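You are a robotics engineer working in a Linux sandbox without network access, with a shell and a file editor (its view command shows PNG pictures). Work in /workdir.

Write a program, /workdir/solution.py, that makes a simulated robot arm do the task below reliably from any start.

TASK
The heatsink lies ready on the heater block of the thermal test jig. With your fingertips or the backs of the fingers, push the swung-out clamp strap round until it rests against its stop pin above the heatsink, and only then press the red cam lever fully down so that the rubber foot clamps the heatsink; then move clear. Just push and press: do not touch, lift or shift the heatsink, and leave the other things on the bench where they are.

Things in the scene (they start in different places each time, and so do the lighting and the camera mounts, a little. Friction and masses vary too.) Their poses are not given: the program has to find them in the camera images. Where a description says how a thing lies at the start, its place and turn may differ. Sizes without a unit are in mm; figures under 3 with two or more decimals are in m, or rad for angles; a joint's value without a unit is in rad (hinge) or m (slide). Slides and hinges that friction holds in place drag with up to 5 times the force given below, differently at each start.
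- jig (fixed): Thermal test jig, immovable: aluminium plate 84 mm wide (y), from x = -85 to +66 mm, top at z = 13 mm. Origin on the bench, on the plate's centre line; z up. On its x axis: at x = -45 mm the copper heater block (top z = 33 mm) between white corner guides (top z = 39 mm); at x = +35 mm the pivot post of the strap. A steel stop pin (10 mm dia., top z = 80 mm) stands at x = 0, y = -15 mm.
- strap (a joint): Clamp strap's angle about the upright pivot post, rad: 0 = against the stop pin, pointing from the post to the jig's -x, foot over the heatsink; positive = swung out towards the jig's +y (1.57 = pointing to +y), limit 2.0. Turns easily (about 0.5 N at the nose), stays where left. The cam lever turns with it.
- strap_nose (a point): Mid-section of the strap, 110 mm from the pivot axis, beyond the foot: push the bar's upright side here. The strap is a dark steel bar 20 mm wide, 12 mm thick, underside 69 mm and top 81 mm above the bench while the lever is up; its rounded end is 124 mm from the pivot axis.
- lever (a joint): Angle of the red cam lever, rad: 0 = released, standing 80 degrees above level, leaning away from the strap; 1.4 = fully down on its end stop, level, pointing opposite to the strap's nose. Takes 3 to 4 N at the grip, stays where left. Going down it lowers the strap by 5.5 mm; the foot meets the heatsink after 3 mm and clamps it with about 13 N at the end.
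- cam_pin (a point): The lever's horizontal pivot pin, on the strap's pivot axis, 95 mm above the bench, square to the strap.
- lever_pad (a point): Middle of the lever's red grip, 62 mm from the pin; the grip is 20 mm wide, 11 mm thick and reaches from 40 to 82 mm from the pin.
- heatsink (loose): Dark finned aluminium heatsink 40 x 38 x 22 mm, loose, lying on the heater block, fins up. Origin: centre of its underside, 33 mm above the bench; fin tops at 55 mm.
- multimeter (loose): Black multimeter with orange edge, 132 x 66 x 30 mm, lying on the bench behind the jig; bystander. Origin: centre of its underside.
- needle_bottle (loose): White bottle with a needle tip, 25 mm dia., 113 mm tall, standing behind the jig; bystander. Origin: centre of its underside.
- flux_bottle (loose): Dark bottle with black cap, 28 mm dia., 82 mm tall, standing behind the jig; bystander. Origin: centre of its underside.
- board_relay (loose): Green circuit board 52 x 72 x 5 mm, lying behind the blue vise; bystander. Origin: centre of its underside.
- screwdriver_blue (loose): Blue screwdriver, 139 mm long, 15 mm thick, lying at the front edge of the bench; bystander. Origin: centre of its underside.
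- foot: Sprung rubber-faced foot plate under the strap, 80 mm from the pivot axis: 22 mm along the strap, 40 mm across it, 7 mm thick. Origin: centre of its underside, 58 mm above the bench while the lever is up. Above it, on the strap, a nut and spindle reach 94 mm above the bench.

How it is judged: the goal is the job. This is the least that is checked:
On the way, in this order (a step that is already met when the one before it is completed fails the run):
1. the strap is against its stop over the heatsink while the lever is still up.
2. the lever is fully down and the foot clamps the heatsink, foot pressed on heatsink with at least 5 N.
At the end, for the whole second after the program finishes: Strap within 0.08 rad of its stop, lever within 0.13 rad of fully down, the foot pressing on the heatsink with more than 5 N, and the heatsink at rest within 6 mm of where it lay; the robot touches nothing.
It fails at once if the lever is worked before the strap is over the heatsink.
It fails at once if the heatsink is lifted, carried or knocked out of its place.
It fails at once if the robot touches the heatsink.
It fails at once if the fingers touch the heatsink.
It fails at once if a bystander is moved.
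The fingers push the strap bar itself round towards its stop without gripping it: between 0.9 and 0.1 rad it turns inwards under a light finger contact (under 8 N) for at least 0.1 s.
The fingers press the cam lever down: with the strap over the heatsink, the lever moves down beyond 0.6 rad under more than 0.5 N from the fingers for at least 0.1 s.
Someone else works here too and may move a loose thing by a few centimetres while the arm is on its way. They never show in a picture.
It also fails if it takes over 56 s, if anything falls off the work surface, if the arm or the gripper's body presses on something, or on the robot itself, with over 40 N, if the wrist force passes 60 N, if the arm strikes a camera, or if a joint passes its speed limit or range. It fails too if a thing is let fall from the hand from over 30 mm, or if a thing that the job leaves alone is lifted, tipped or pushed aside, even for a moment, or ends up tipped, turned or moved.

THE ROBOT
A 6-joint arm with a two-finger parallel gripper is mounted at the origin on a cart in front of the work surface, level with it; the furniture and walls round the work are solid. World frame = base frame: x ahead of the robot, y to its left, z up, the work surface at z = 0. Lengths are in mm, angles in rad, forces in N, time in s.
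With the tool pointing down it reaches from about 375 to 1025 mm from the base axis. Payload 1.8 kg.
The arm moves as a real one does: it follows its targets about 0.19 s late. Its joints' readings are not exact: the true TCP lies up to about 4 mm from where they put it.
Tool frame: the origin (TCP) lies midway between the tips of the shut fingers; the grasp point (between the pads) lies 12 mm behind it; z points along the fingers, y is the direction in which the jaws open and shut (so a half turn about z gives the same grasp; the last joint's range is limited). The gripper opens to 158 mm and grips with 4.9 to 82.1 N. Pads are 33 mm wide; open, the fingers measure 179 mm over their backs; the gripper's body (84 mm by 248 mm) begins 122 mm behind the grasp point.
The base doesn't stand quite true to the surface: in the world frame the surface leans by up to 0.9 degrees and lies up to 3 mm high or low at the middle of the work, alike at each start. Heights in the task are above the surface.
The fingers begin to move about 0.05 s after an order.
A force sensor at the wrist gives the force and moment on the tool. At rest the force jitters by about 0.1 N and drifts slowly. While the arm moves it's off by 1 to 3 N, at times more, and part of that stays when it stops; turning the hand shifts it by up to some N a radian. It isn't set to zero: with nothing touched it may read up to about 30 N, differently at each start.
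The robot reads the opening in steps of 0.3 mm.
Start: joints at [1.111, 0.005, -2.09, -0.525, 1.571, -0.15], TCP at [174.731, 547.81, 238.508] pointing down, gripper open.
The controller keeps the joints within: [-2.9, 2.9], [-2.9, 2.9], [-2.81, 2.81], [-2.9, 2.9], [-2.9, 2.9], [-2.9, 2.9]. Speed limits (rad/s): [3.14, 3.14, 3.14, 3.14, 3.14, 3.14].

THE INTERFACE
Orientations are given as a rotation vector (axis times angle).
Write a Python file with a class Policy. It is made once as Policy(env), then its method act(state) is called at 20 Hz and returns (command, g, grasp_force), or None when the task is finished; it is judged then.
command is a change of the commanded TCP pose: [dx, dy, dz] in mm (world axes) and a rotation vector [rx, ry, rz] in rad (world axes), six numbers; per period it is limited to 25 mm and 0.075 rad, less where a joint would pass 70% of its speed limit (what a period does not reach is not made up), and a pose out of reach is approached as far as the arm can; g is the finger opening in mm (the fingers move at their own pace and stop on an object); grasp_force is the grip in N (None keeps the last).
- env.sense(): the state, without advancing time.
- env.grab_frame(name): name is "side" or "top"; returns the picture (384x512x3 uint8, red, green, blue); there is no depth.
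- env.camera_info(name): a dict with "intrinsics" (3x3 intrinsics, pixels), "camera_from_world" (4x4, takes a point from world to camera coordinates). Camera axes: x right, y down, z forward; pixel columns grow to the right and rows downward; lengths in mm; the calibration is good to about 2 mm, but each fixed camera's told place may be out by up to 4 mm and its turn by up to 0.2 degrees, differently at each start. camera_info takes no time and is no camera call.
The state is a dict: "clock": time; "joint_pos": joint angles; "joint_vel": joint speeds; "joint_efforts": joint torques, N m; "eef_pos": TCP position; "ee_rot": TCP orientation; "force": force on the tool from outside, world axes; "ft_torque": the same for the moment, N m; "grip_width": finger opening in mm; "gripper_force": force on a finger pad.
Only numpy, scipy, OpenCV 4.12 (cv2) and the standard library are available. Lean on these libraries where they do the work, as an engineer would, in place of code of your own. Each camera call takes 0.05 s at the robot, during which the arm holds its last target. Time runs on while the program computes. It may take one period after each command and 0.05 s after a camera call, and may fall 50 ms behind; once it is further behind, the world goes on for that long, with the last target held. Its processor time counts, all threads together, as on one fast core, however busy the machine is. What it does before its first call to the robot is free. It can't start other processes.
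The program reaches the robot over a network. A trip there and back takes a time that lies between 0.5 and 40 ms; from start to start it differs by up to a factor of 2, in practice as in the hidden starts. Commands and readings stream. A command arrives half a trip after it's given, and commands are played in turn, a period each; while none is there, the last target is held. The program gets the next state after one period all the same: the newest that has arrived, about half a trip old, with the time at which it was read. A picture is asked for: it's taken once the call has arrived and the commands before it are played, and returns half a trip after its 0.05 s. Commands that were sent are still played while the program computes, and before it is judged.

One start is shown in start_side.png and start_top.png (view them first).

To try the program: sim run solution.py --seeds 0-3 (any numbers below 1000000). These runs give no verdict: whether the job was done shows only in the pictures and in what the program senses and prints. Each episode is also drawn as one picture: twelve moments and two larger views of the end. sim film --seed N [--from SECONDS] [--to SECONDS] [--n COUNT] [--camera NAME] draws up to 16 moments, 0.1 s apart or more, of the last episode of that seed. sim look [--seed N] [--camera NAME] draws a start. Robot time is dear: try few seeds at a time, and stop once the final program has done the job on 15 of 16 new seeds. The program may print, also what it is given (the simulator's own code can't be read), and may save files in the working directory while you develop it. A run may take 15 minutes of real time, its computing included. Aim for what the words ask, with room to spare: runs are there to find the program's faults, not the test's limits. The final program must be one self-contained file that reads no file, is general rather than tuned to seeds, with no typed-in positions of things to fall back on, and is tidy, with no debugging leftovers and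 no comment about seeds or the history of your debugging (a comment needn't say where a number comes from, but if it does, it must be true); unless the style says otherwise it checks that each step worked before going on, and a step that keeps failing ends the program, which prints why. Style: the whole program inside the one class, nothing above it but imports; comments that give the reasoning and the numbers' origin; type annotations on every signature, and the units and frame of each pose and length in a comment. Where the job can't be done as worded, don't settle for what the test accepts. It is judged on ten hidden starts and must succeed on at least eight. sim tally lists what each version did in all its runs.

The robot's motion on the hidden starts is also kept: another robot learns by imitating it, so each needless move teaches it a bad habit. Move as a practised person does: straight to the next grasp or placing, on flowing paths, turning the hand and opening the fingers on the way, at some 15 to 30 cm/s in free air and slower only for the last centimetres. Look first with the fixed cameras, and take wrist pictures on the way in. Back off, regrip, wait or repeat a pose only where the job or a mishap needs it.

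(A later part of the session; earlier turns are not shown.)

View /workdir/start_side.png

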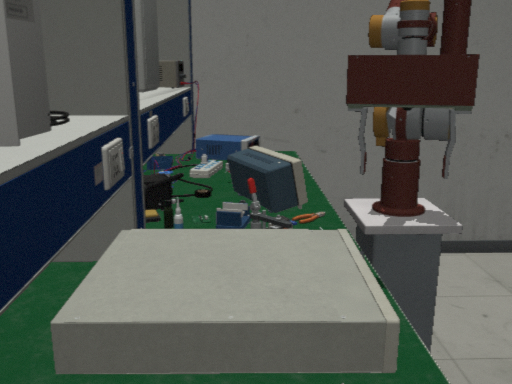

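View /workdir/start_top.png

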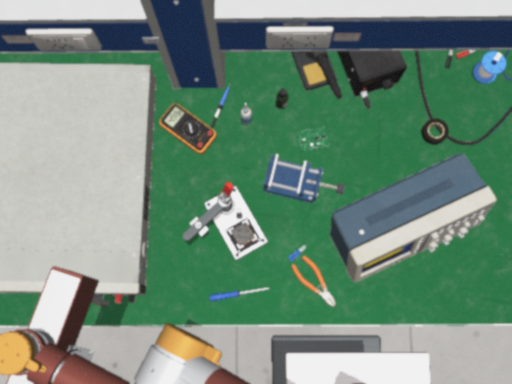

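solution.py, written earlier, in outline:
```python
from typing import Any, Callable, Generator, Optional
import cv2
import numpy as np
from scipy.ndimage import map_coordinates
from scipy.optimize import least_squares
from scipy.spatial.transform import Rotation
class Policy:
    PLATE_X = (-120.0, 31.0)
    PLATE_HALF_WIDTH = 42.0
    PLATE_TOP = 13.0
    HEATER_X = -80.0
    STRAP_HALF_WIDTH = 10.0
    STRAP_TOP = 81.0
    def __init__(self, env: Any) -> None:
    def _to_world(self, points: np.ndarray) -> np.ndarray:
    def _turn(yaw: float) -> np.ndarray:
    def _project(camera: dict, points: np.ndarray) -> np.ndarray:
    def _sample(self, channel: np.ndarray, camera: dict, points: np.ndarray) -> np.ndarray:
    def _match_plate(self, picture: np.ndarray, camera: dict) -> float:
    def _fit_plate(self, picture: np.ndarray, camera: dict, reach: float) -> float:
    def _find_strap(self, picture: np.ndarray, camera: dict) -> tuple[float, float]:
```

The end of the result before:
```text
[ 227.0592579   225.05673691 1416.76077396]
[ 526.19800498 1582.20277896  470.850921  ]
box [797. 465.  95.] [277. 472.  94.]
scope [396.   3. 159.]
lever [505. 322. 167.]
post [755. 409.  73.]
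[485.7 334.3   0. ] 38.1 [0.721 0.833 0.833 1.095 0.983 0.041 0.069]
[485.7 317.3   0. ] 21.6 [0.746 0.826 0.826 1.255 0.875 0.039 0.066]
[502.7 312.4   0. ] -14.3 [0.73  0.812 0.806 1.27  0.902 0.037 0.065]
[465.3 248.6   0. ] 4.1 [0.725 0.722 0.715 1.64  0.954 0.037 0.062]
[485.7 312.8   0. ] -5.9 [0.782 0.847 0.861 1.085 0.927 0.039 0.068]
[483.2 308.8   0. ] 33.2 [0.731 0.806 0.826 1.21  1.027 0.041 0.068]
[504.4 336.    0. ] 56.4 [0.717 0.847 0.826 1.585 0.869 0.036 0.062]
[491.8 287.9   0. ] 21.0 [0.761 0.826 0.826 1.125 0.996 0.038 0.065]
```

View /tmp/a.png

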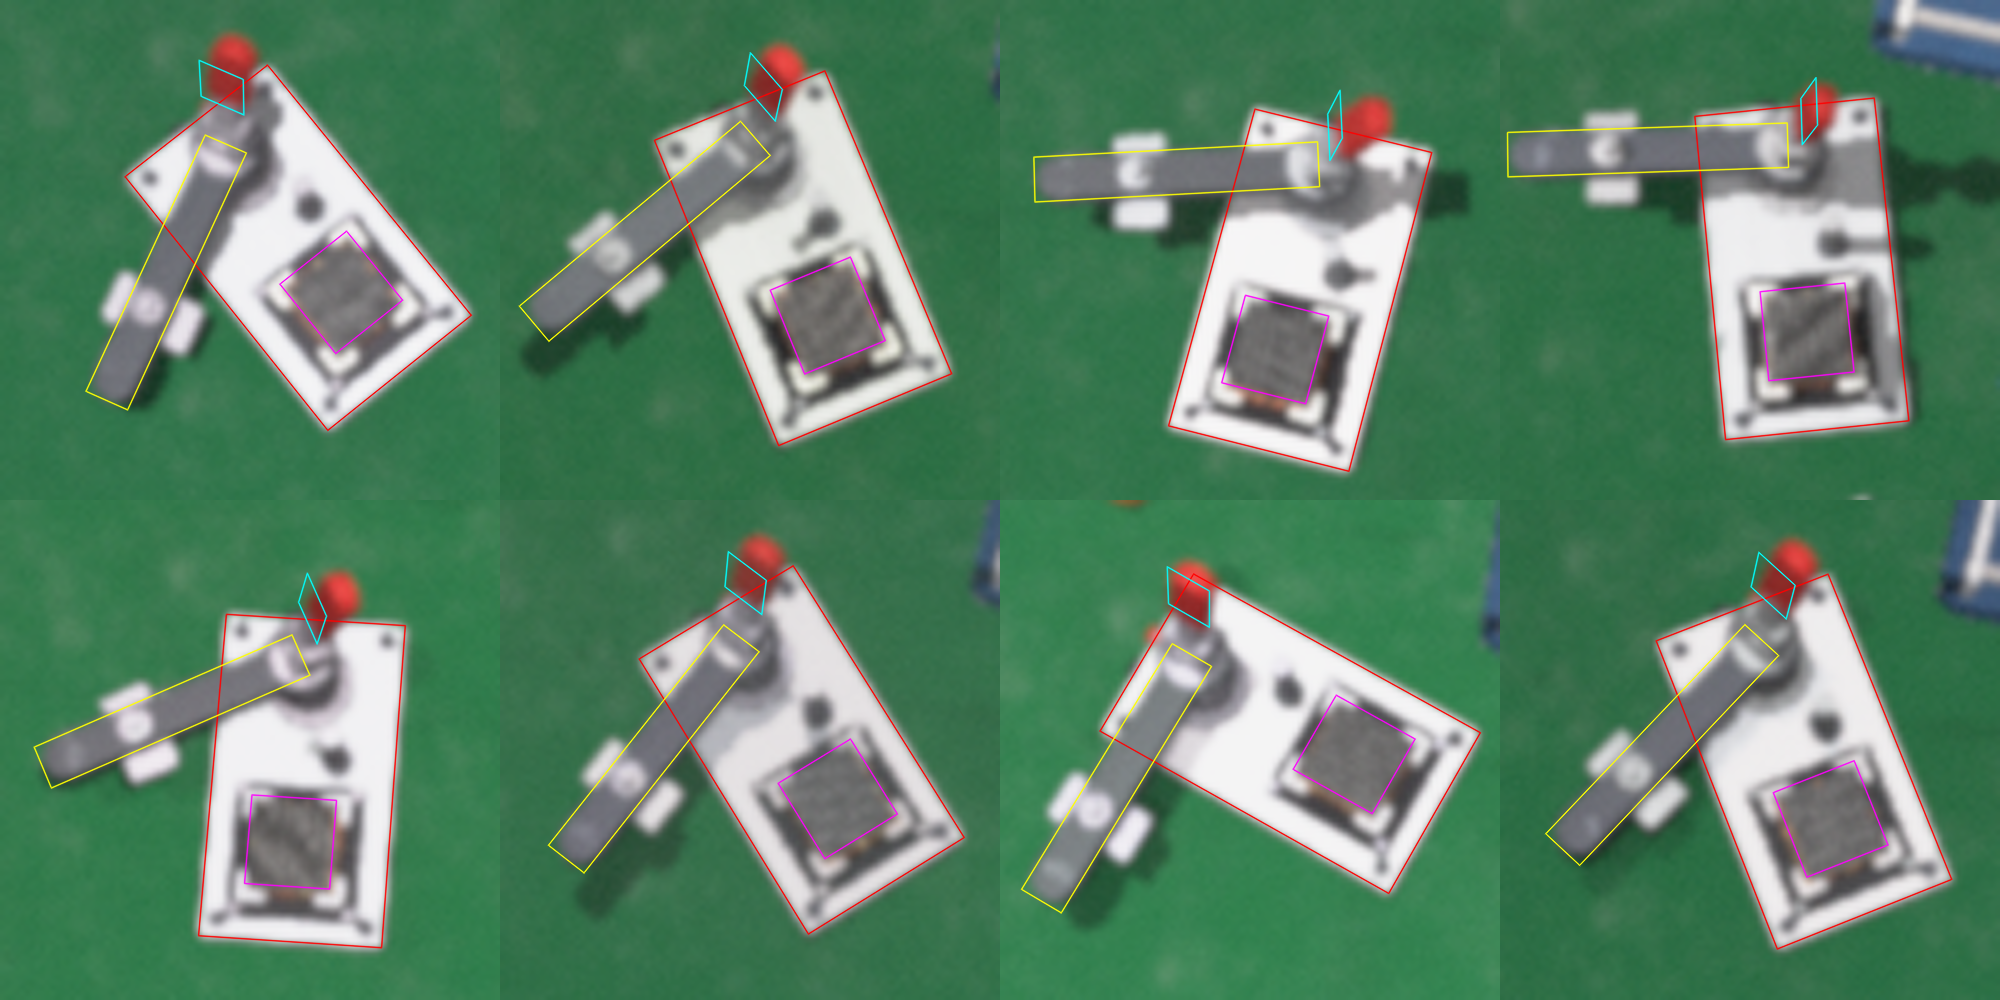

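```bash
cd /workdir; time sim look --seed 100 --camera top; for s in $(seq 101 147); do sim look --seed $s --camera top >/dev/null; done; ls pics | head -5; python -c "
import cv2,glob;print(cv2.imread(sorted(glob.glob('pics/*'))[0]).shape)"
```

```text
picture: /workdir/pics/look_1.png
look_1.png
look_10.png
look_11.png
look_12.png
look_13.png
(384, 512, 3)

real	0m2.297s
user	0m0.026s
sys	0m0.008s
```

```bash
cd /workdir; cat > tl.py <<'E'
import pickle,glob,cv2,numpy as np
from solution import Policy
c=pickle.load(open(sorted(glob.glob('data/*.pkl'))[0],'rb'))['top_i']
L=[]
for i in range(1,49):
    im=cv2.imread(f'pics/look_{i}.png')[...,::-1].copy()
    p=Policy(None)
    s=p._match_plate(im,c);a=p._fit_plate(im,c,10);b=p._fit_plate(im,c,5);th,q=p._find_strap(im,c)
    # box edge
    ys=np.arange(400,540,1.);pts=np.array([[[x,y,95] for x in range(420,520,5)] for y in ys])
    pr=p._sample(im.min(2).astype('f4'),c,pts).mean(1); e=ys[np.argmax(np.diff(pr)[15:])+15]
    al=p.yaw+np.pi-th
    print(99+i,p.post[:2].round(),round(np.degrees(p.yaw)),np.round([s,b,th,q],2),'dir',round(np.degrees(al)),'gap',round(e-p.post[1]),round(e-p.post[1]-124*np.sin(al)))
    L.append(im[130:290,130:290,::-1])
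cv2.imwrite('/tmp/a.png',cv2.resize(np.vstack([np.hstack(L[i:i+8]) for i in range(0,48,8)]),None,fx=1.5,fy=1.5))
E
python tl.py
```

View /tmp/a.png

```text
100 [448. 329.] 38 [0.72 0.8  1.19 0.79] dir 149 gap 163 100
101 [465. 296.] 27 [0.76 0.81 1.24 0.93] dir 136 gap 184 98
102 [411. 257.] -8 [0.66 0.8  1.53 0.97] dir 85 gap 199 76
103 [439. 341.] 46 [0.74 0.8  1.08 0.94] dir 164 gap 146 113
104 [493. 325.] 54 [0.73 0.83 1.63 1.  ] dir 140 gap 143 64
105 [440. 272.] 33 [0.71 0.83 1.34 0.89] dir 137 gap 189 104
106 [395. 330.] 70 [0.71 0.81 1.6  1.01] dir 159 gap 168 123
107 [449. 288.] -24 [0.73 0.83 1.08 1.05] dir 94 gap 181 58
108 [497. 316.] 3 [0.72 0.77 1.25 0.98] dir 112 gap 149 34
109 [471. 357.] 56 [0.71 0.83 1.15 0.92] dir 171 gap 117 97
110 [497. 317.] 10 [0.71 0.69 1.47 0.87] dir 106 gap 163 44
111 [408. 337.] 37 [0.73 0.78 1.65 0.92] dir 122 gap 126 22
112 [448. 267.] 10 [0.73 0.76 1.52 0.9 ] dir 103 gap 191 70
113 [408. 315.] 8 [0.72 0.9  1.62 1.02] dir 96 gap 165 41
114 [434. 228.] -21 [0.77 0.89 1.65 0.93] dir 65 gap 245 133
115 [444. 248.] 5 [0.74 0.83 1.26 0.74] dir 112 gap 223 108
116 [423. 326.] -14 [0.74 0.87 1.18 0.77] dir 98 gap 174 52
117 [457. 310.] -5 [0.77 0.68 1.25 0.85] dir 104 gap 151 30
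118 [484. 317.] 21 [0.75 0.79 1.3  0.95] dir 126 gap 166 67
119 [430. 288.] -16 [0.71 0.83 1.41 1.02] dir 84 gap 202 79
120 [427. 324.] 46 [0.74 0.88 1.38 1.  ] dir 148 gap 172 106
121 [497. 362.] 35 [0.73 0.76 1.44 1.03] dir 132 gap 128 36
122 [417. 320.] 39 [0.7  0.79 1.65 0.96] dir 125 gap 172 70
123 [479. 346.] 53 [0.72 0.67 1.18 1.  ] dir 166 gap 137 107
124 [435. 270.] 30 [0.73 0.81 1.46 0.84] dir 126 gap 191 91
125 [533. 294.] -24 [0.73 0.84 1.56 0.92] dir 67 gap 167 53
126 [507. 310.] 22 [0.71 0.77 1.62 0.93] dir 110 gap 187 70
127 [488. 310.] -6 [0.78 0.87 1.6  0.99] dir 82 gap 159 36
128 [432. 329.] -13 [0.73 0.59 1.11 0.96] dir 104 gap 157 36
129 [463. 304.] 29 [0.73 0.81 1.24 0.91] dir 138 gap 178 95
130 [433. 292.] 24 [0.73 0.82 1.33 0.89] dir 128 gap 204 107
131 [515. 333.] 56 [0.73 0.8  1.22 0.91] dir 166 gap 134 105
132 [526. 309.] 9 [0.67 0.66 1.63 0.88] dir 96 gap 184 60
133 [431. 234.] 6 [0.76 0.78 1.58 0.85] dir 96 gap 239 115
134 [391. 322.] 18 [0.72 0.83 1.44 0.88] dir 116 gap 143 31
135 [444. 307.] 28 [0.73 0.47 1.32 0.86] dir 133 gap 167 75
136 [444. 283.] 22 [0.78 0.85 1.38 0.94] dir 123 gap 200 96
137 [504. 346.] 44 [0.72 0.77 1.41 0.91] dir 144 gap 128 55
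138 [389. 315.] -3 [0.76 0.88 1.27 0.99] dir 104 gap 165 45
139 [367. 307.] 3 [0.76 0.39 1.36 0.99] dir 106 gap 165 45
140 [477. 314.] 64 [0.7  0.82 1.18 1.  ] dir 177 gap 188 181
141 [404. 250.] -7 [0.69 0.68 1.21 0.88] dir 104 gap 245 124
142 [431. 339.] 52 [0.76 0.78 1.16 0.83] dir 166 gap 159 128
143 [462. 278.] 36 [0.74 0.79 1.06 0.88] dir 155 gap 193 140
144 [495. 272.] -6 [0.75 0.82 1.55 0.83] dir 85 gap 217 93
145 [522. 362.] 50 [0.74 0.83 1.04 1.05] dir 171 gap 129 109
146 [485. 287.] 20 [0.71 0.75 1.46 0.82] dir 117 gap 187 77
147 [375. 290.] 16 [0.7  0.88 1.46 0.95] dir 113 gap 202 88
```

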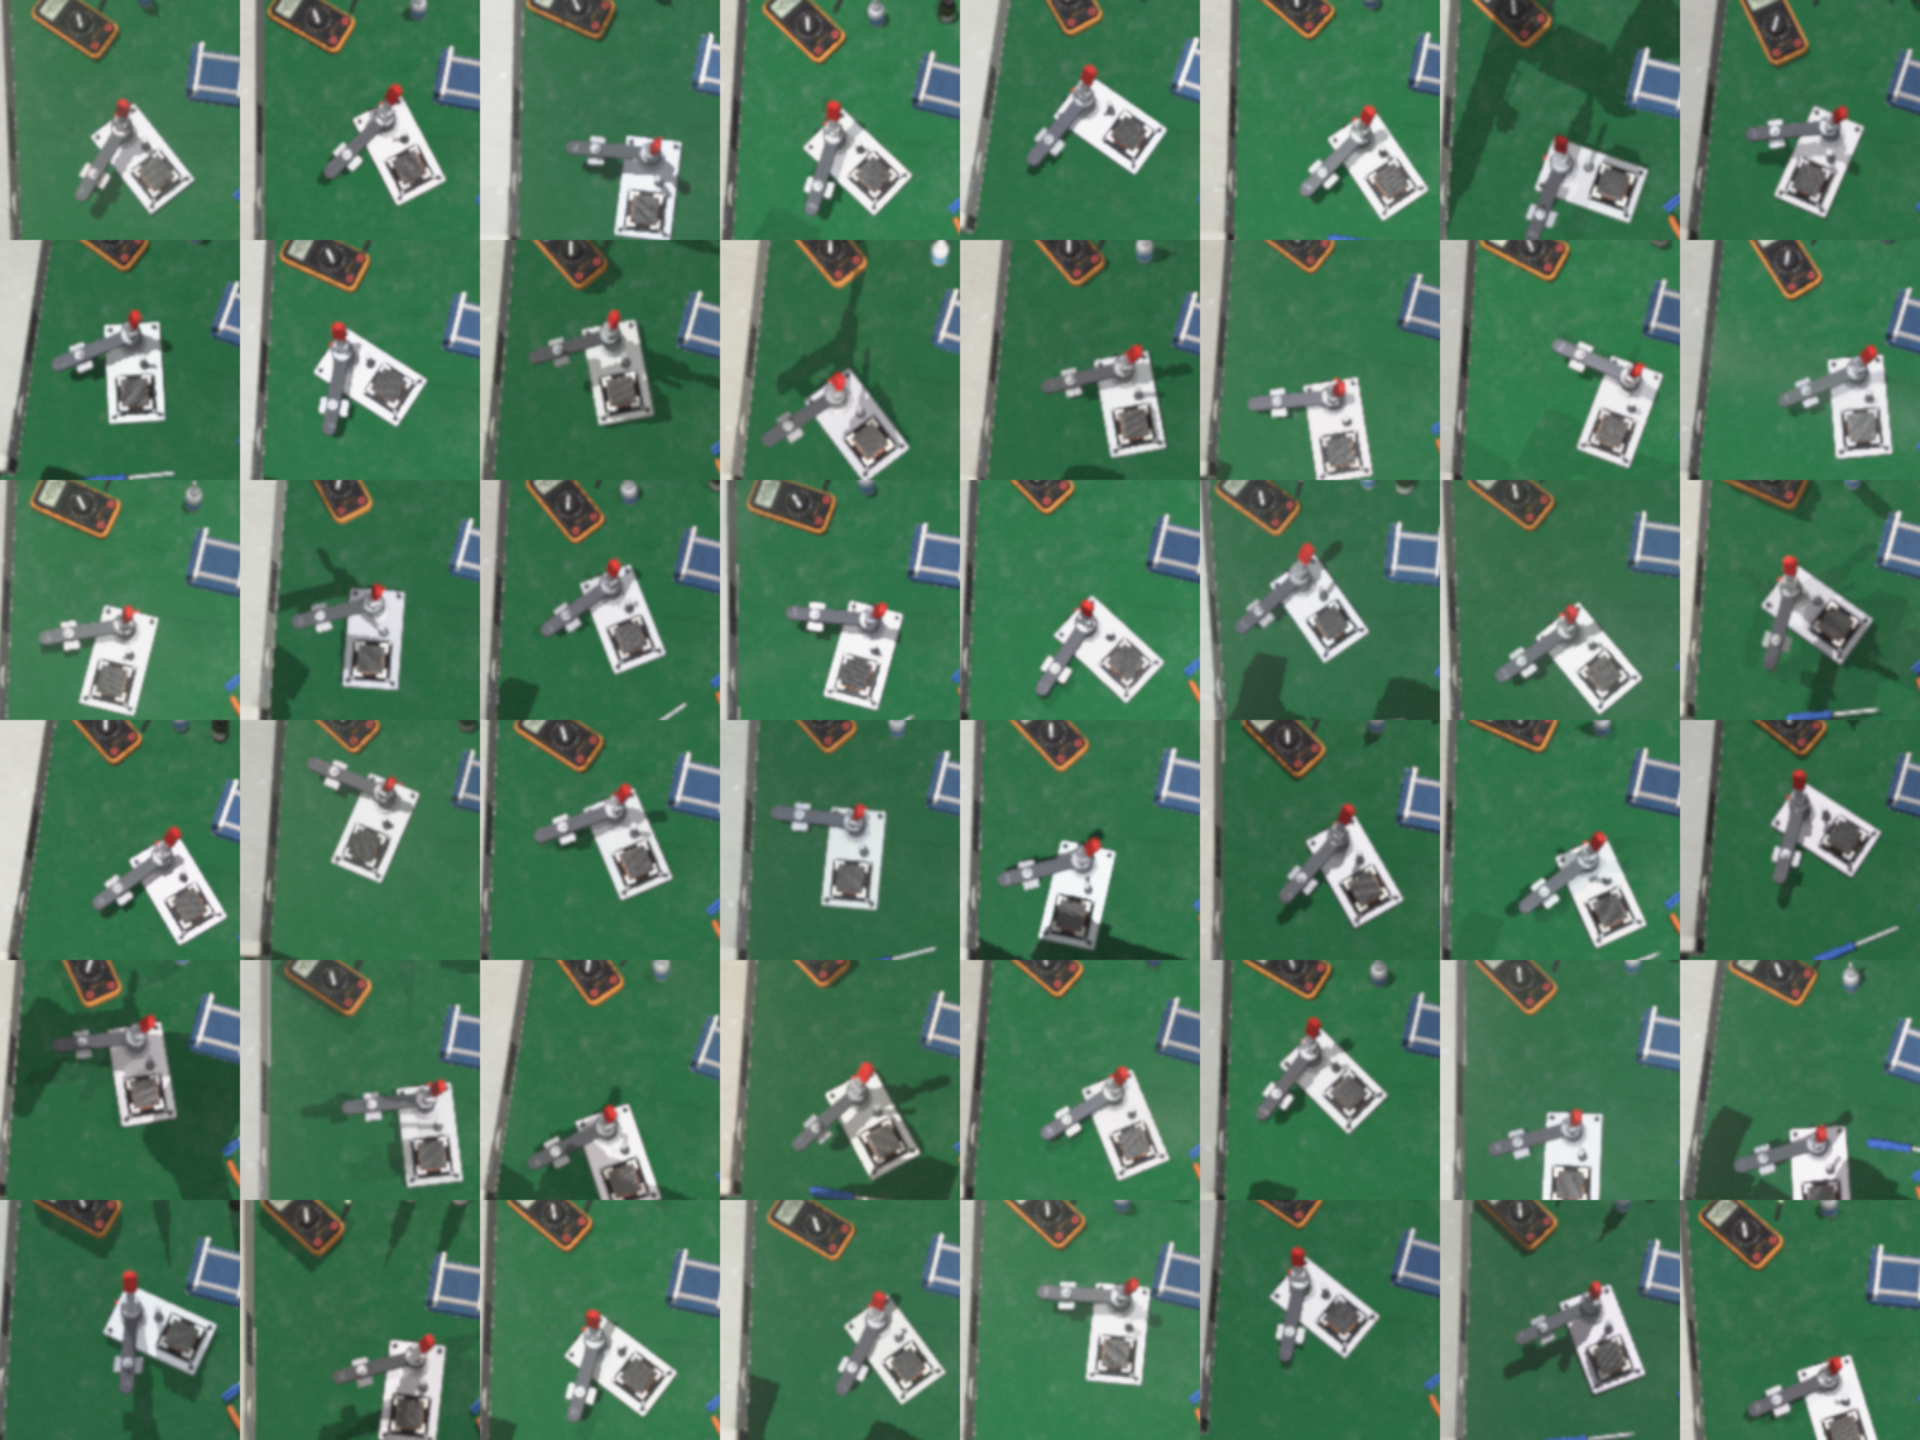

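```bash
cd /workdir; cp solution.py vision_part.py; cat > motion_part.py <<'E'

    def _furniture_distance(self, picture: np.ndarray, camera: dict) -> np.ndarray:
        rgb = cv2.blur(picture, (3, 3)).astype(np.float32)
        green = (rgb[..., 1] - np.maximum(rgb[..., 0], rgb[..., 2])) / (rgb[..., 1] + 5.0)
        depth = (camera["camera_from_world"] @ np.append(self.post, 1.0))[2]
        scale = depth / camera["intrinsics"][0, 0]
        core = cv2.distanceTransform((green < 0.15).astype(np.uint8), cv2.DIST_L2, 0) * scale > 70.0
        return cv2.distanceTransform((~core).astype(np.uint8), cv2.DIST_L2, 0) * scale - 70.0

    @staticmethod
    def _bezier(*controls):
        t = np.linspace(0, 1, 80)[:, None]
        p = [np.asarray(c, float) for c in controls]
        while len(p) > 1:
            p = [(1 - t) * a + t * b for a, b in zip(p, p[1:])]
        return p[0]

    def _beside_strap(self, angle, gap=0.0, inset=0.0):
        c, s = np.cos(angle), np.sin(angle)
        radial = 99.0 - inset + 10.5 * abs(c) + 16.5 * abs(s)
        side = 10.0 + gap + 10.5 * abs(s) + 16.5 * abs(c)
        return np.array([-radial * c + side * s, radial * s + side * c, 69.0])

    def _on_lever(self, elev):
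        c, s = np.cos(elev), np.sin(elev)
        return np.array([66 * c - 5.5 * s - 10.5, 0, 95 + 66 * s + 5.5 * c])

    def _timed(self, legs, v0=0.0, v1=0.0):
        pts = np.vstack([p for p, _ in legs]); v = np.concatenate([np.full(len(p), s) for p, s in legs])
        keep = np.r_[True, np.linalg.norm(np.diff(pts, axis=0), axis=1) > 1e-6]
        pts, v = pts[keep], v[keep]
        ds = np.linalg.norm(np.diff(pts, axis=0), axis=1)
        v[0], v[-1] = v0, v1
        for i in range(len(ds)):
            v[i + 1] = min(v[i + 1], np.sqrt(v[i] ** 2 + 2 * 600 * ds[i]))
        for i in reversed(range(len(ds))):
            v[i] = min(v[i], np.sqrt(v[i + 1] ** 2 + 2 * 600 * ds[i]))
        t = np.r_[0, np.cumsum(2 * ds / (v[1:] + v[:-1]))]
        tt = np.linspace(0, t[-1], int(np.ceil(t[-1] / 0.05)) + 1)[1:]
        return np.column_stack([np.interp(tt, t, pts[:, k]) for k in range(3)])

    def _local(self, p):
        return (p - self.post) @ self._turn(self.yaw)

    def _go(self, p, rot=None):
        w = self._to_world(p)
        d = np.r_[w - self.target, np.zeros(3) if rot is None else rot]
        self.target = w
        return d, 0.0, 20.0

    def _run(self):
        cam = self.env.camera_info("top"); im = self.env.grab_frame("top")
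        self._match_plate(im, cam); self._fit_plate(im, cam, 10); self._fit_plate(im, cam, 5)
        th, _ = self._find_strap(im, cam)
        print(self.post, self.yaw, th)
        self.target = self.state["eef_pos"].copy()
        start = self._local(self.target)
        land = self._beside_strap(th, 16.0); touch = self._beside_strap(th)
        up = np.array([0, 0, 1.0])
        above = land + 16 * up
        arc = np.array([self._beside_strap(a) for a in np.linspace(th, 0.12, 80)])
        P = self._timed([(self._bezier(start, land + 130 * up, land + 90 * up, above), 280.),
                         (self._bezier(above, land, land, touch), 70.), (arc, 130.)], v1=15.)
        R0 = Rotation.from_rotvec(self.state["ee_rot"])
        R1 = Rotation.from_matrix(self._turn(self.yaw) @ np.array([[0, 1, 0], [1, 0, 0], [0, 0, -1.]]))
        turn = (R1 * R0.inv()).as_rotvec()
        n = int(np.argmax(P[:, 2] < 100)); u = np.clip(np.arange(len(P) + 1) / n, 0, 1); u = np.diff(u * u * (3 - 2 * u))
        print('turn rate', np.linalg.norm(turn) * u.max())
        self.tag = 1
        for p, k in zip(P, u):
            yield self._go(p, turn * k)
        self.tag = 2
        F = lambda: self.state["force"] @ self._turn(self.yaw)
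        H = []
        for a in np.arange(0.12, -0.15, -0.6 / 110)[1:]:
            H.append(F()[1])
            if len(H) > 6 and H[-1] - np.median(H[-12:-2]) > 4: break
            yield self._go(self._beside_strap(a))
        self.tag = 3
        here = self._local(self.target)
        e0 = np.radians(80)
        first = self._on_lever(e0); pre = first - [14, 0, 0]
        arc = np.array([self._on_lever(a) for a in np.linspace(e0, 0.2, 80)])
        P = self._timed([(self._bezier(here, here + [0, 16, 0], here + [0, 10, 80], pre - [60, 0, 0], pre), 220.),
                         (self._bezier(pre, first), 60.), (arc, 80.)], v1=12.)
        for p in P:
            yield self._go(p)
        self.tag = 4
        H = []
        for a in np.arange(0.2, -0.25, -0.5 / 66)[1:]:
            H.append(F()[2])
            if len(H) > 6 and H[-1] - np.median(H[-12:-2]) > 12: break
            yield self._go(self._on_lever(a))
        self.tag = 5
        here = self._local(self.target)
        for p in self._timed([(self._bezier(here, here + 80 * up), 200.)]):
            yield self._go(p)
        for _ in range(6):
            yield self._go(p)

    def act(self, state):
        self.state = state
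        if not hasattr(self, 'steps'):
            self.steps = self._run(); self.tag = 0; self.log = []
        r = next(self.steps, None)
        self.log.append(np.r_[state['clock'], self.tag, self._local(self.target), self._local(state['eef_pos']), state['force'] @ self._turn(self.yaw), state['grip_width']])
        if r is None:
            import pickle
            d = {'log': np.array(self.log), 'post': self.post, 'yaw': self.yaw}
            for c in ('top', 'side'):
                d[c] = self.env.grab_frame(c); d[c + '_i'] = self.env.camera_info(c)
            pickle.dump(d, open('/workdir/logs/%d_%d.pkl' % tuple(self.post[:2]), 'wb'))
        return r
E
mkdir -p logs; cat vision_part.py motion_part.py > probe.py; sim run probe.py --seeds 0-1; python -c "
import pickle,glob,numpy as np
np.set_printoptions(suppress=True,linewidth=200,precision=2,threshold=99999)
f=sorted(glob.glob('logs/*'))[0];print(f);print(pickle.load(open(f,'rb'))['log'])"
```

```text
seed 0: ran (12.41 s)
  peaks (forces smoothed over 0.04 s; joint_speed as a share of its limit): {'wrist_N': 26.88, 'joint_speed': 0.18}
  printed:
    [502.70777421 312.38297261   0.        ] -0.24991567796491798 1.2700000000000007
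    turn rate 0.002404057266898781
seed 1: ran (12.21 s)
  peaks (forces smoothed over 0.04 s; joint_speed as a share of its limit): {'wrist_N': 23.44, 'joint_speed': 0.35}
  printed:
    [485.70339389 317.33188693   0.        ] 0.3763308027913514 1.2550000000000008
    turn rate 0.03314314086207998
seed 0 drawn, picture: /workdir/pics/film_10_0.png
seed 1 drawn, picture: /workdir/pics/film_10_1.png
2 run
logs/485_317.pkl
[[   0.      1.   -204.07  325.24  236.69 -206.09  327.19  237.06   -1.19   -5.11   -2.32  157.76]
 [   0.11    1.   -202.06  323.28  236.31 -206.08  327.25  237.12   -1.22   -5.11   -2.27  157.76]
 [   0.16    1.   -200.05  321.33  235.94 -206.03  327.22  237.13   -1.08   -4.84   -2.11  154.36]
 [   0.21    1.   -197.71  319.06  235.5  -206.01  327.2   237.13   -1.14   -5.09   -2.34  143.82]
 [   0.26    1.   -192.87  314.36  234.58 -205.79  327.    237.14   -1.82   -4.3    -2.89  130.22]
 [   0.31    1.   -187.25  308.92  233.5  -203.98  325.91  237.32   -1.43   -4.44   -2.14  115.6 ]
 [   0.36    1.   -180.59  302.45  232.18 -201.23  324.78  237.89   -1.97   -4.61   -2.47  100.98]
 [   0.41    1.   -172.85  294.95  230.61 -197.88  323.12  238.6    -2.09   -4.34   -1.25   86.02]
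 [   0.46    1.   -164.1   286.45  228.77 -193.34  320.18  239.02   -2.13   -3.79   -1.67   71.06]
 [   0.51    1.   -154.54  277.19  226.67 -188.15  315.84  238.81   -1.34   -2.83   -0.5    55.76]
 [   0.56    1.   -144.77  267.71  224.43 -182.51  310.39  238.     -0.13   -3.42   -0.83   40.8 ]
 [   0.61    1.   -135.02  258.24  222.08 -175.74  303.75  237.12   -1.66   -3.02   -3.27   25.84]
 [   0.66    1.   -125.27  248.79  219.6  -167.76  296.25  236.59   -1.48   -4.7    -3.47   11.22]
 [   0.71    1.   -115.55  239.36  216.97 -158.76  288.42  236.     -1.24   -4.44   -3.95    4.08]
 [   0.76    1.   -105.85  229.95  214.18 -149.32  279.77  234.49   -0.55   -3.7    -4.24    1.36]
 [   0.81    1.    -96.19  220.57  211.2  -139.92  270.48  232.19   -1.14   -5.37   -1.73    0.34]
 [   0.86    1.    -86.55  211.22  208.   -130.46  261.16  229.68   -2.18   -4.21   -3.98    0.34]
 [   0.91    1.    -76.97  201.92  204.53 -120.73  251.77  227.19   -1.19   -3.28   -3.71    0.34]
 [   0.96    1.    -67.45  192.69  200.73 -110.86  242.35  224.61    0.65   -5.83   -3.39    0.34]
 [   1.01    1.    -58.02  183.53  196.54 -101.23  232.82  221.62   -1.95   -5.36   -0.61    0.34]
 [   1.06    1.    -48.7   174.5   191.85  -92.11  223.26  217.93   -3.31   -4.84   -0.62    0.34]
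 [   1.11    1.    -39.57  165.63  186.54  -83.28  213.56  213.68   -2.21   -3.84   -3.02    0.34]
 [   1.16    1.    -30.7   157.03  180.41  -74.59  203.84  209.04   -3.2    -5.42   -4.62    0.34]
 [   1.21    1.    -22.25  148.84  173.21  -65.86  194.37  204.23   -0.77   -4.63   -4.57    0.34]
 [   1.26    1.    -14.51  141.33  164.63  -56.56  185.3   199.71   -0.54   -3.7    -2.74    0.34]
 [   1.31    1.     -7.9   134.91  154.38  -46.94  176.47  195.14   -1.58   -4.01    0.47    0.34]
 [   1.36    1.     -2.94  130.1   142.5   -37.54  167.9   189.84    0.54   -5.43   -0.56    0.34]
 [   1.41    1.      0.03  127.22  130.37  -28.61  159.6   183.47    1.01   -5.13   -1.76    0.34]
 [   1.46    1.      1.49  125.81  119.18  -20.27  151.79  175.88    1.64   -3.94   -2.95    0.34]
 [   1.51    1.      2.12  125.19  109.31  -12.76  144.85  167.     -0.62   -5.29   -1.4     0.34]
 [   1.56    1.      2.36  124.96  100.86   -5.77  139.4   157.51   -0.8    -5.18   -2.41    0.34]
 [   1.61    1.      2.43  124.89   93.86    0.48  135.43  148.12    0.56   -1.88   -3.43    0.34]
 [   1.66    1.      2.44  124.88   88.33    4.24  132.51  137.89    0.4    -3.16   -2.62    0.34]
 [   1.71    1.      2.44  124.88   84.2     5.62  130.56  127.     -1.39   -5.37   -3.77    0.34]
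 [   1.76    1.      2.43  124.87   80.75    6.    129.15  116.93   -1.93   -4.98   -3.5     0.34]
 [   1.81    1.      2.33  124.84   77.3     6.42  128.38  108.58   -0.78   -3.59   -2.13    0.34]
 [   1.86    1.      1.91  124.71   73.88    6.9   128.04  101.89   -0.52   -4.21   -0.38    0.34]
 [   1.91    1.      0.41  124.22   70.87    7.35  127.95   96.51    0.14   -4.6    -1.9     0.34]
 [   1.96    1.     -2.54  123.25   69.48    7.69  128.03   91.93   -0.32   -4.63   -2.41    0.34]
 [   2.01    1.     -5.8   122.19   69.1     7.38  127.89   87.37   -0.3    -4.85   -2.43    0.34]
 [   2.06    1.     -9.07  121.12   69.01    6.15  127.4    82.71   -0.97   -4.     -2.4     0.34]
 [   2.11    1.    -12.35  120.05   69.      3.95  126.56   78.49   -0.53   -3.96   -3.31    0.34]
 [   2.16    1.    -16.35  119.7    69.      1.1   125.57   75.33    0.55   -4.38   -3.83    0.34]
 [   2.21    1.    -21.76  119.14   69.     -1.8   124.64   73.4     0.24   -4.22   -2.97    0.34]
 [   2.26    1.    -28.05  118.12   69.     -4.59  123.86   71.55    1.62   -4.     -1.58    0.34]
 [   2.31    1.    -34.29  116.68   69.     -8.81  122.42   69.12    1.1    -5.14   -2.21    0.34]
 [   2.36    1.    -40.42  114.85   69.    -13.67  121.2    67.83   -0.57   -4.83   -2.98    0.34]
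 [   2.41    1.    -46.43  112.63   69.    -17.73  120.4    68.22    1.2    -4.62   -3.99    0.34]
 [   2.46    1.    -52.29  110.03   69.    -21.98  119.21   69.17    1.24   -4.34   -3.6     0.34]
 [   2.51    1.    -57.96  107.06   69.    -27.25  117.69   69.75    1.38   -3.37   -2.77    0.34]
 [   2.56    1.    -63.44  103.75   69.    -33.1   115.89   70.08    1.47   -4.14   -4.42    0.34]
 [   2.61    1.    -68.7   100.09   69.    -38.92  114.15   70.43    1.11   -4.96   -1.5     0.34]
 [   2.66    1.    -73.71   96.1    69.    -44.81  112.81   70.81    1.28   -4.73   -0.68    0.34]
 [   2.71    1.    -78.46   91.81   69.    -50.58  110.71   71.06    0.59   -6.1    -2.07    0.34]
 [   2.76    1.    -82.94   87.23   69.    -56.12  107.7    71.13    0.1    -4.85   -0.8     0.34]
 [   2.81    1.    -87.12   82.37   69.    -61.82  105.02   71.11   -0.18   -3.5    -1.06    0.34]
 [   2.86    1.    -90.98   77.27   69.    -67.25  101.95   71.16    0.75   -3.07   -2.67    0.34]
 [   2.91    1.    -94.52   71.93   69.    -72.09   97.71   71.19   -0.18   -4.19   -2.92    0.34]
 [   2.96    1.    -97.72   66.38   69.    -76.71   93.34   71.23   -1.42   -3.76   -2.62    0.34]
 [   3.01    1.   -100.56   60.64   69.    -81.12   88.71   71.25   -0.73   -3.11   -2.9     0.34]
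 [   3.06    1.   -103.04   54.73   69.    -85.19   83.68   71.2    -0.51   -4.47   -3.52    0.34]
 [   3.11    1.   -104.98   49.24   69.    -89.05   78.48   71.12    0.22   -5.26   -2.86    0.34]
 [   3.16    1.   -106.21   45.07   69.    -92.61   73.12   71.04    0.42   -4.58   -2.26    0.34]
 [   3.21    1.   -106.93   42.29   69.    -95.71   67.46   70.99    0.63   -4.52   -4.15    0.34]
 [   3.26    1.   -107.29   40.78   69.    -98.51   61.84   70.89    0.34   -3.26   -2.74    0.34]
 [   3.31    2.   -107.43   40.13   69.   -100.92   56.5    70.72   -1.04   -2.94   -2.25    0.34]
 [   3.36    2.   -107.57   39.49   69.   -102.6    52.02   70.71   -2.52   -3.56   -1.84    0.34]
 [   3.41    2.   -107.71   38.85   69.   -103.81   48.52   70.69   -0.71   -4.55   -1.16    0.34]
 [   3.46    2.   -107.84   38.2    69.   -104.6    45.94   70.67   -1.6    -3.79   -0.62    0.34]
 [   3.51    2.   -107.97   37.56   69.   -105.13   44.15   70.64   -2.16   -3.18   -0.83    0.34]
 [   3.56    2.   -108.09   36.91   69.   -105.47   42.8    70.6    -1.7    -3.32   -1.6     0.34]
 [   3.61    2.   -108.21   36.27   69.   -105.75   41.68   70.54   -1.26   -3.3    -1.85    0.34]
 [   3.66    2.   -108.33   35.62   69.   -105.96   40.8    70.5    -1.57   -3.32   -1.7     0.34]
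 [   3.71    2.   -108.44   34.97   69.   -106.14   40.03   70.47   -1.46   -3.24   -1.49    0.34]
 [   3.76    2.   -108.54   34.32   69.   -106.32   39.29   70.45   -1.2    -3.23   -1.51    0.34]
 [   3.81    2.   -108.65   33.68   69.   -106.48   38.6    70.45   -1.63   -3.15   -1.18    0.34]
 [   3.86    2.   -108.75   33.03   69.   -106.64   37.9    70.43   -1.68   -2.89   -1.45    0.34]
 [   3.91    2.   -108.84   32.38   69.   -106.79   37.19   70.41   -2.19   -2.91   -1.13    0.34]
 [   3.96    2.   -108.93   31.72   69.   -106.92   36.52   70.41   -1.89   -2.92   -1.75    0.34]
 [   4.01    2.   -109.02   31.07   69.   -107.05   35.84   70.39   -1.79   -2.71   -1.65    0.34]
 [   4.06    2.   -109.1    30.42   69.   -107.18   35.16   70.38   -1.29   -2.9    -1.23    0.34]
 [   4.11    2.   -109.17   29.77   69.   -107.31   34.49   70.36   -1.47   -3.07   -1.29    0.34]
 [   4.16    2.   -109.25   29.12   69.   -107.42   33.82   70.35   -1.72   -3.17   -0.95    0.34]
 [   4.21    2.   -109.32   28.46   69.   -107.53   33.17   70.34   -1.71   -3.49   -1.35    0.34]
 [   4.26    2.   -109.38   27.81   69.   -107.63   32.5    70.33   -1.96   -3.67   -1.36    0.34]
 [   4.31    2.   -109.44   27.15   69.   -107.73   31.83   70.32   -1.49   -3.49   -1.57    0.34]
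 [   4.36    2.   -109.5    26.5    69.   -107.82   31.16   70.3    -1.63   -3.33   -1.07    0.34]
 [   4.41    2.   -109.73   25.96   69.   -107.91   30.52   70.29   -2.34   -2.99   -0.96    0.34]
 [   4.46    2.   -109.96   25.42   69.   -107.99   29.86   70.29   -2.23   -3.27   -1.58    0.34]
 [   4.51    2.   -110.19   24.87   69.   -108.07   29.19   70.27   -2.01   -3.2    -1.6     0.34]
 [   4.56    2.   -110.41   24.32   69.   -108.16   28.55   70.28   -1.8    -3.36   -1.64    0.34]
 [   4.61    2.   -110.64   23.77   69.   -108.27   27.82   70.29   -1.51   -3.54   -2.      0.34]
 [   4.66    2.   -110.85   23.22   69.   -108.37   27.16   70.32   -1.15   -3.87   -2.83    0.34]
 [   4.71    2.   -111.07   22.67   69.   -108.46   26.55   70.36   -0.76   -4.19   -3.57    0.34]
 [   4.76    2.   -111.28   22.11   69.   -108.56   25.94   70.41   -0.44   -3.85   -3.51    0.34]
 [   4.81    2.   -111.49   21.55   69.   -108.65   25.4    70.5    -0.33   -3.38   -3.26    0.34]
 [   4.86    2.   -111.69   20.99   69.   -108.76   24.85   70.59    0.03   -3.29   -3.16    0.34]
 [   4.91    2.   -111.9    20.43   69.   -108.88   24.28   70.67   -0.2    -3.58   -3.26    0.34]
 [   4.96    2.   -112.1    19.86   69.   -109.01   23.74   70.74   -0.55   -3.8    -3.16    0.34]
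 [   5.01    2.   -112.29   19.3    69.   -109.16   23.18   70.8    -0.17   -3.54   -2.81    0.34]
 [   5.06    2.   -112.48   18.73   69.   -109.32   22.67   70.85   -0.05   -3.28   -2.68    0.34]
 [   5.11    2.   -112.67   18.16   69.   -109.48   22.18   70.89    0.6    -3.37   -2.66    0.34]
 [   5.16    2.   -112.86   17.58   69.   -109.63   21.92   70.95    0.87   -2.86   -2.8     0.34]
 [   5.21    2.   -113.04   17.01   69.   -109.76   21.84   71.03    1.95   -1.95   -3.57    0.34]
 [   5.26    2.   -113.22   16.43   69.   -109.87   21.8    71.12    2.41   -0.29   -4.19    0.34]
 [   5.31    2.   -113.4    15.85   69.   -109.98   21.72   71.2     3.11    0.12   -4.55    0.34]
 [   5.36    3.   -113.4    16.61   69.07 -110.08   21.67   71.29    3.7     0.96   -4.98    0.34]
 [   5.41    3.   -113.38   18.56   70.01 -110.17   21.61   71.38    4.27    1.78   -6.05    0.34]
 [   5.46    3.   -113.28   20.77   72.9  -110.26   21.56   71.46    4.8     2.32   -6.15    0.34]
 [   5.51    3.   -112.96   22.48   77.71 -110.34   21.56   71.54    5.      2.37   -6.32    0.34]
 [   5.56    3.   -112.3    23.55   84.19 -110.48   21.59   71.72    4.8     2.32   -6.86    0.34]
 [   5.61    3.   -111.11   23.91   92.16 -110.78   21.57   72.28    3.18    2.74   -8.41    0.34]
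 [   5.66    3.   -109.14   23.5   101.48 -111.69   21.55   73.54    3.78    1.73   -8.63    0.34]
 [   5.71    3.   -106.11   22.23  111.71 -113.28   21.36   75.73    0.57    0.81   -8.58    0.34]
 [   5.76    3.   -102.03   20.26  121.59 -113.89   17.94   79.61   -2.3    -5.97   -4.31    0.34]
 [   5.81    3.    -96.8    17.73  130.78 -112.89   18.81   85.78   -1.73   -4.54   -4.43    0.34]
 [   5.86    3.    -90.31   14.79  138.99 -110.92   19.09   93.84   -1.47   -5.22   -2.54    0.34]
 [   5.91    3.    -82.57   11.65  145.94 -107.93   18.85  102.71   -1.57   -4.18   -3.75    0.34]
 [   5.96    3.    -73.72    8.56  151.43 -104.66   19.66  111.96   -3.28   -2.84   -3.69    0.34]
 [   6.01    3.    -64.01    5.76  155.45 -100.06   18.1   121.02   -2.19   -4.28   -1.26    0.34]
 [   6.06    3.    -53.77    3.42  158.15  -94.28   16.05  129.54   -1.34   -5.98   -0.1     0.34]
 [   6.11    3.    -44.08    1.79  159.69  -87.53   13.98  137.25   -1.23   -2.6    -1.57    0.34]
 [   6.16    3.    -35.69    0.81  160.45  -79.71   11.24  143.81    0.41   -4.48   -2.77    0.34]
 [   6.21    3.    -28.74    0.29  160.79  -71.26    8.34  149.97   -1.98   -4.85   -1.5     0.34]
 [   6.26    3.    -23.23    0.07  160.92  -61.27    6.62  155.74   -0.01   -3.43    0.86    0.34]
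 [   6.31    3.    -19.18    0.01  160.95  -51.64    4.3   159.37    0.03   -5.34   -1.93    0.34]
 [   6.36    3.    -16.07   -0.    160.95  -43.55    2.57  161.09   -0.38   -4.57   -2.34    0.34]
 [   6.41    3.    -13.1     0.    160.95  -36.57    1.65  161.85    0.56   -3.96   -1.04    0.34]
 [   6.46    3.    -10.14   -0.    160.95  -30.49    0.72  162.24   -0.21   -5.35   -2.88    0.34]
 [   6.51    3.     -7.17   -0.    160.95  -25.36    0.33  162.34   -0.36   -5.66   -2.42    0.34]
 [   6.56    3.     -4.18   -0.    160.93  -20.9     0.23  162.27   -0.49   -3.92   -2.02    0.34]
 [   6.61    3.     -0.53   -0.    160.47  -16.89    0.11  162.19   -1.07   -4.71   -3.24    0.34]
 [   6.66    3.      3.36   -0.    159.76  -13.16    0.18  162.16   -1.33   -5.47   -2.58    0.34]
 [   6.71    3.      7.2    -0.    158.82   -9.63    0.53  162.14   -2.88   -6.05   -0.88    0.34]
 [   6.76    3.     10.98   -0.    157.65   -6.06    0.82  162.08   -0.84   -5.09   -1.74    0.34]
 [   6.81    3.     14.68    0.    156.25   -2.31    1.    161.85   -1.04   -4.24   -3.57    0.34]
 [   6.86    3.     18.29   -0.    154.64    1.54    1.1   161.37   -0.33   -3.9    -2.46    0.34]
 [   6.91    3.     21.8    -0.    152.81    5.18    1.15  160.53   -3.37   -4.8    -0.8     0.34]
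 [   6.96    3.     25.2    -0.    150.78    8.89    1.19  159.57   -3.5    -3.7     0.17    0.34]
 [   7.01    3.     28.46   -0.    148.55   12.51    1.18  158.31   -2.68   -4.93    0.43    0.34]
 [   7.06    3.     31.59   -0.    146.13   15.99    1.21  156.88   -1.59   -5.35    0.63    0.34]
 [   7.11    3.     34.57   -0.    143.52   19.04    1.27  154.86   -1.75   -3.48    1.41    0.34]
 [   7.16    3.     37.39   -0.    140.75   22.41    1.31  152.74   -1.69   -3.12    0.65    0.34]
 [   7.21    3.     40.03    0.    137.81   25.96    1.32  150.75   -2.27   -4.81   -0.53    0.34]
 [   7.26    3.     42.5    -0.    134.71   29.34    1.34  148.49   -2.01   -5.55   -0.08    0.34]
 [   7.31    3.     44.78    0.    131.48   32.57    1.34  146.09   -2.57   -5.53    0.26    0.34]
 [   7.36    3.     46.86   -0.    128.11   35.64    1.36  143.53   -3.02   -4.54    0.71    0.34]
 [   7.41    3.     48.73   -0.    124.63   38.54    1.37  140.8    -2.2    -5.69    0.27    0.34]
 [   7.46    3.     50.39   -0.    121.04   41.26    1.38  137.93   -1.01   -5.28    1.14    0.34]
 [   7.51    3.     51.81   -0.    117.43   43.84    1.39  134.96   -1.98   -5.76    0.85    0.34]
 [   7.56    3.     52.7     0.    114.81   46.21    1.41  131.86   -2.13   -5.15   -0.03    0.34]
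 [   7.61    3.     53.09   -0.    113.5    48.39    1.42  128.62   -1.56   -4.93   -0.39    0.34]
 [   7.66    4.     53.23    0.    113.02   50.36    1.43  125.29   -2.     -5.6     1.      0.34]
 [   7.71    4.     53.36   -0.    112.54   52.01    1.43  122.1    -0.05   -5.11    0.56    0.34]
 [   7.76    4.     53.5    -0.    112.05   53.24    1.43  119.42   -0.05   -6.06    1.69    0.34]
 [   7.81    4.     53.62    0.    111.57   54.06    1.44  117.48    0.21   -4.25    1.17    0.34]
 [   7.86    4.     53.75    0.    111.08   54.58    1.45  116.18    0.01   -4.47    0.23    0.34]
 [   7.91    4.     53.87    0.    110.59   54.93    1.46  115.28    0.01   -5.      0.85    0.34]
 [   7.96    4.     53.98   -0.    110.11   55.17    1.46  114.61    0.48   -4.83    0.8     0.34]
 [   8.01    4.     54.1    -0.    109.62   55.38    1.46  114.05   -0.04   -4.69    1.02    0.34]
 [   8.06    4.     54.2    -0.    109.13   55.55    1.47  113.53   -0.04   -4.22    0.81    0.34]
 [   8.11    4.     54.31   -0.    108.64   55.72    1.47  113.03    0.16   -4.84    0.87    0.34]
 [   8.16    4.     54.41   -0.    108.15   55.88    1.47  112.53    0.59   -5.06    0.69    0.34]
 [   8.21    4.     54.51   -0.    107.65   56.03    1.47  112.04    0.39   -4.53    0.33    0.34]
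 [   8.26    4.     54.6     0.    107.16   56.19    1.48  111.54    0.18   -4.87    0.69    0.34]
 [   8.31    4.     54.69    0.    106.67   56.33    1.48  111.05    0.14   -4.48    1.01    0.34]
 [   8.36    4.     54.78    0.    106.17   56.48    1.48  110.56    0.2    -4.99    0.65    0.34]
 [   8.41    4.     54.86   -0.    105.68   56.62    1.48  110.07    0.65   -5.09    0.97    0.34]
 [   8.46    4.     54.94    0.    105.18   56.75    1.48  109.59    0.49   -4.9     0.54    0.34]
 [   8.51    4.     55.02    0.    104.69   56.88    1.49  109.11    0.47   -5.02    0.72    0.34]
 [   8.56    4.     55.09    0.    104.19   57.01    1.49  108.63    0.35   -4.76    0.57    0.34]
 [   8.61    4.     55.16    0.    103.69   57.14    1.49  108.15    0.54   -4.56    0.44    0.34]
 [   8.66    4.     55.22   -0.    103.19   57.26    1.49  107.68    0.06   -4.72    0.46    0.34]
 [   8.71    4.     55.28   -0.    102.7    57.38    1.5   107.2     0.23   -5.11    0.48    0.34]
 [   8.76    4.     55.34   -0.    102.2    57.5     1.5   106.73    0.54   -5.05    0.58    0.34]
 [   8.81    4.     55.39    0.    101.7    57.61    1.5   106.26    0.4    -5.04    0.57    0.34]
 [   8.86    4.     55.44   -0.    101.2    57.72    1.5   105.79   -0.22   -5.26    0.74    0.34]
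 [   8.91    4.     55.48   -0.    100.7    57.83    1.51  105.32   -0.63   -4.94    0.17    0.34]
 [   8.96    4.     55.52    0.    100.2    57.93    1.51  104.85   -0.54   -4.82    0.39    0.34]
 [   9.01    4.     55.56   -0.     99.7    58.03    1.51  104.39   -0.74   -4.92   -0.      0.34]
 [   9.06    4.     55.6     0.     99.2    58.13    1.51  103.92   -0.39   -5.35    0.07    0.34]
 [   9.11    4.     55.63   -0.     98.7    58.2     1.51  103.44   -0.28   -5.35    0.38    0.34]
 [   9.16    4.     55.65   -0.     98.2    58.27    1.51  102.97    0.13   -5.08    0.79    0.34]
 [   9.21    4.     55.67   -0.     97.7    58.34    1.51  102.5     0.65   -5.1     1.04    0.34]
 [   9.26    4.     55.69   -0.     97.19   58.4     1.51  102.04    1.21   -4.91    0.86    0.34]
 [   9.31    4.     55.71    0.     96.69   58.46    1.51  101.57    1.57   -4.76    0.57    0.34]
 [   9.36    4.     55.72   -0.     96.19   58.52    1.5   101.11    1.6    -5.02    0.81    0.34]
 [   9.41    4.     55.73    0.     95.69   58.52    1.51  100.6     1.97   -4.52    0.58    0.34]
 [   9.46    4.     55.73   -0.     95.19   58.33    1.52   99.95    1.93   -4.59    0.37    0.34]
 [   9.51    4.     55.73    0.     94.69   58.06    1.53   99.2     1.78   -5.01    0.55    0.34]
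 [   9.56    4.     55.72    0.     94.18   57.95    1.54   98.6     0.83   -4.71    4.91    0.34]
 [   9.61    4.     55.72    0.     93.68   58.01    1.55   98.53   -1.77   -4.96    6.6     0.34]
 [   9.66    4.     55.7     0.     93.18   58.13    1.56   98.37   -4.6    -5.43   10.57    0.34]
 [   9.71    5.     55.7     0.     94.03   58.2     1.56   98.27   -6.38   -5.37   13.37    0.34]
 [   9.76    5.     55.7     0.     96.06   58.29    1.58   98.14   -8.77   -5.59   16.69    0.34]
 [   9.81    5.     55.7     0.     99.64   58.36    1.58   98.04  -10.59   -5.85   19.4     0.34]
 [   9.86    5.     55.7     0.    104.66   58.37    1.58   98.04  -10.82   -5.67   19.07    0.34]
 [   9.91    5.     55.7     0.    111.11   58.37    1.59   98.03  -11.01   -5.71   19.39    0.34]
 [   9.96    5.     55.7     0.    119.     58.34    1.58   98.07   -9.8    -5.5    17.33    0.34]
 [  10.01    5.     55.7     0.    128.29   57.93    1.54   98.61    2.49   -4.8     2.35    0.34]
 [  10.06    5.     55.7     0.    138.07   54.79    1.25   98.72    2.33   -4.87   -0.79    0.34]
 [  10.11    5.     55.7     0.    147.37   50.43    1.18   99.94   -1.53   -4.94   -4.43    0.34]
 [  10.16    5.     55.7     0.    155.25   49.09    1.18  105.2    -2.52   -4.52   -4.12    0.34]
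 [  10.21    5.     55.7     0.    161.7    50.71    1.06  114.31   -0.63   -5.92   -0.98    0.34]
 [  10.26    5.     55.7     0.    166.72   52.54    1.23  124.29    0.62   -6.22    0.29    0.34]
 [  10.31    5.     55.7     0.    170.3    53.31    1.4   133.46    0.9    -6.98   -1.43    0.34]
 [  10.36    5.     55.7     0.    172.33   53.54    1.36  141.61    0.29   -5.72   -0.96    0.34]
 [  10.41    5.     55.7     0.    173.18   53.7     1.3   148.81   -0.8    -5.62   -2.12    0.34]
 [  10.46    5.     55.7     0.    173.18   53.84    1.4   154.94   -0.46   -5.13   -0.95    0.34]
 [  10.51    5.     55.7     0.    173.18   53.95    1.42  159.94   -0.4    -6.31   -2.48    0.34]
 [  10.56    5.     55.7     0.    173.18   54.45    1.36  164.19   -1.46   -5.8    -3.05    0.34]
 [  10.61    5.     55.7     0.    173.18   55.21    1.42  167.54    0.08   -5.32   -2.19    0.34]
 [  10.66    5.     55.7     0.    173.18   55.71    1.48  169.71   -1.13   -4.9    -1.67    0.34]
 [  10.71    5.     55.7     0.    173.18   55.84    1.42  170.88   -0.81   -5.11   -1.72    0.34]
 [  10.76    5.     55.7     0.    173.18   55.85    1.41  171.52   -0.97   -4.64   -2.76    0.34]]
```

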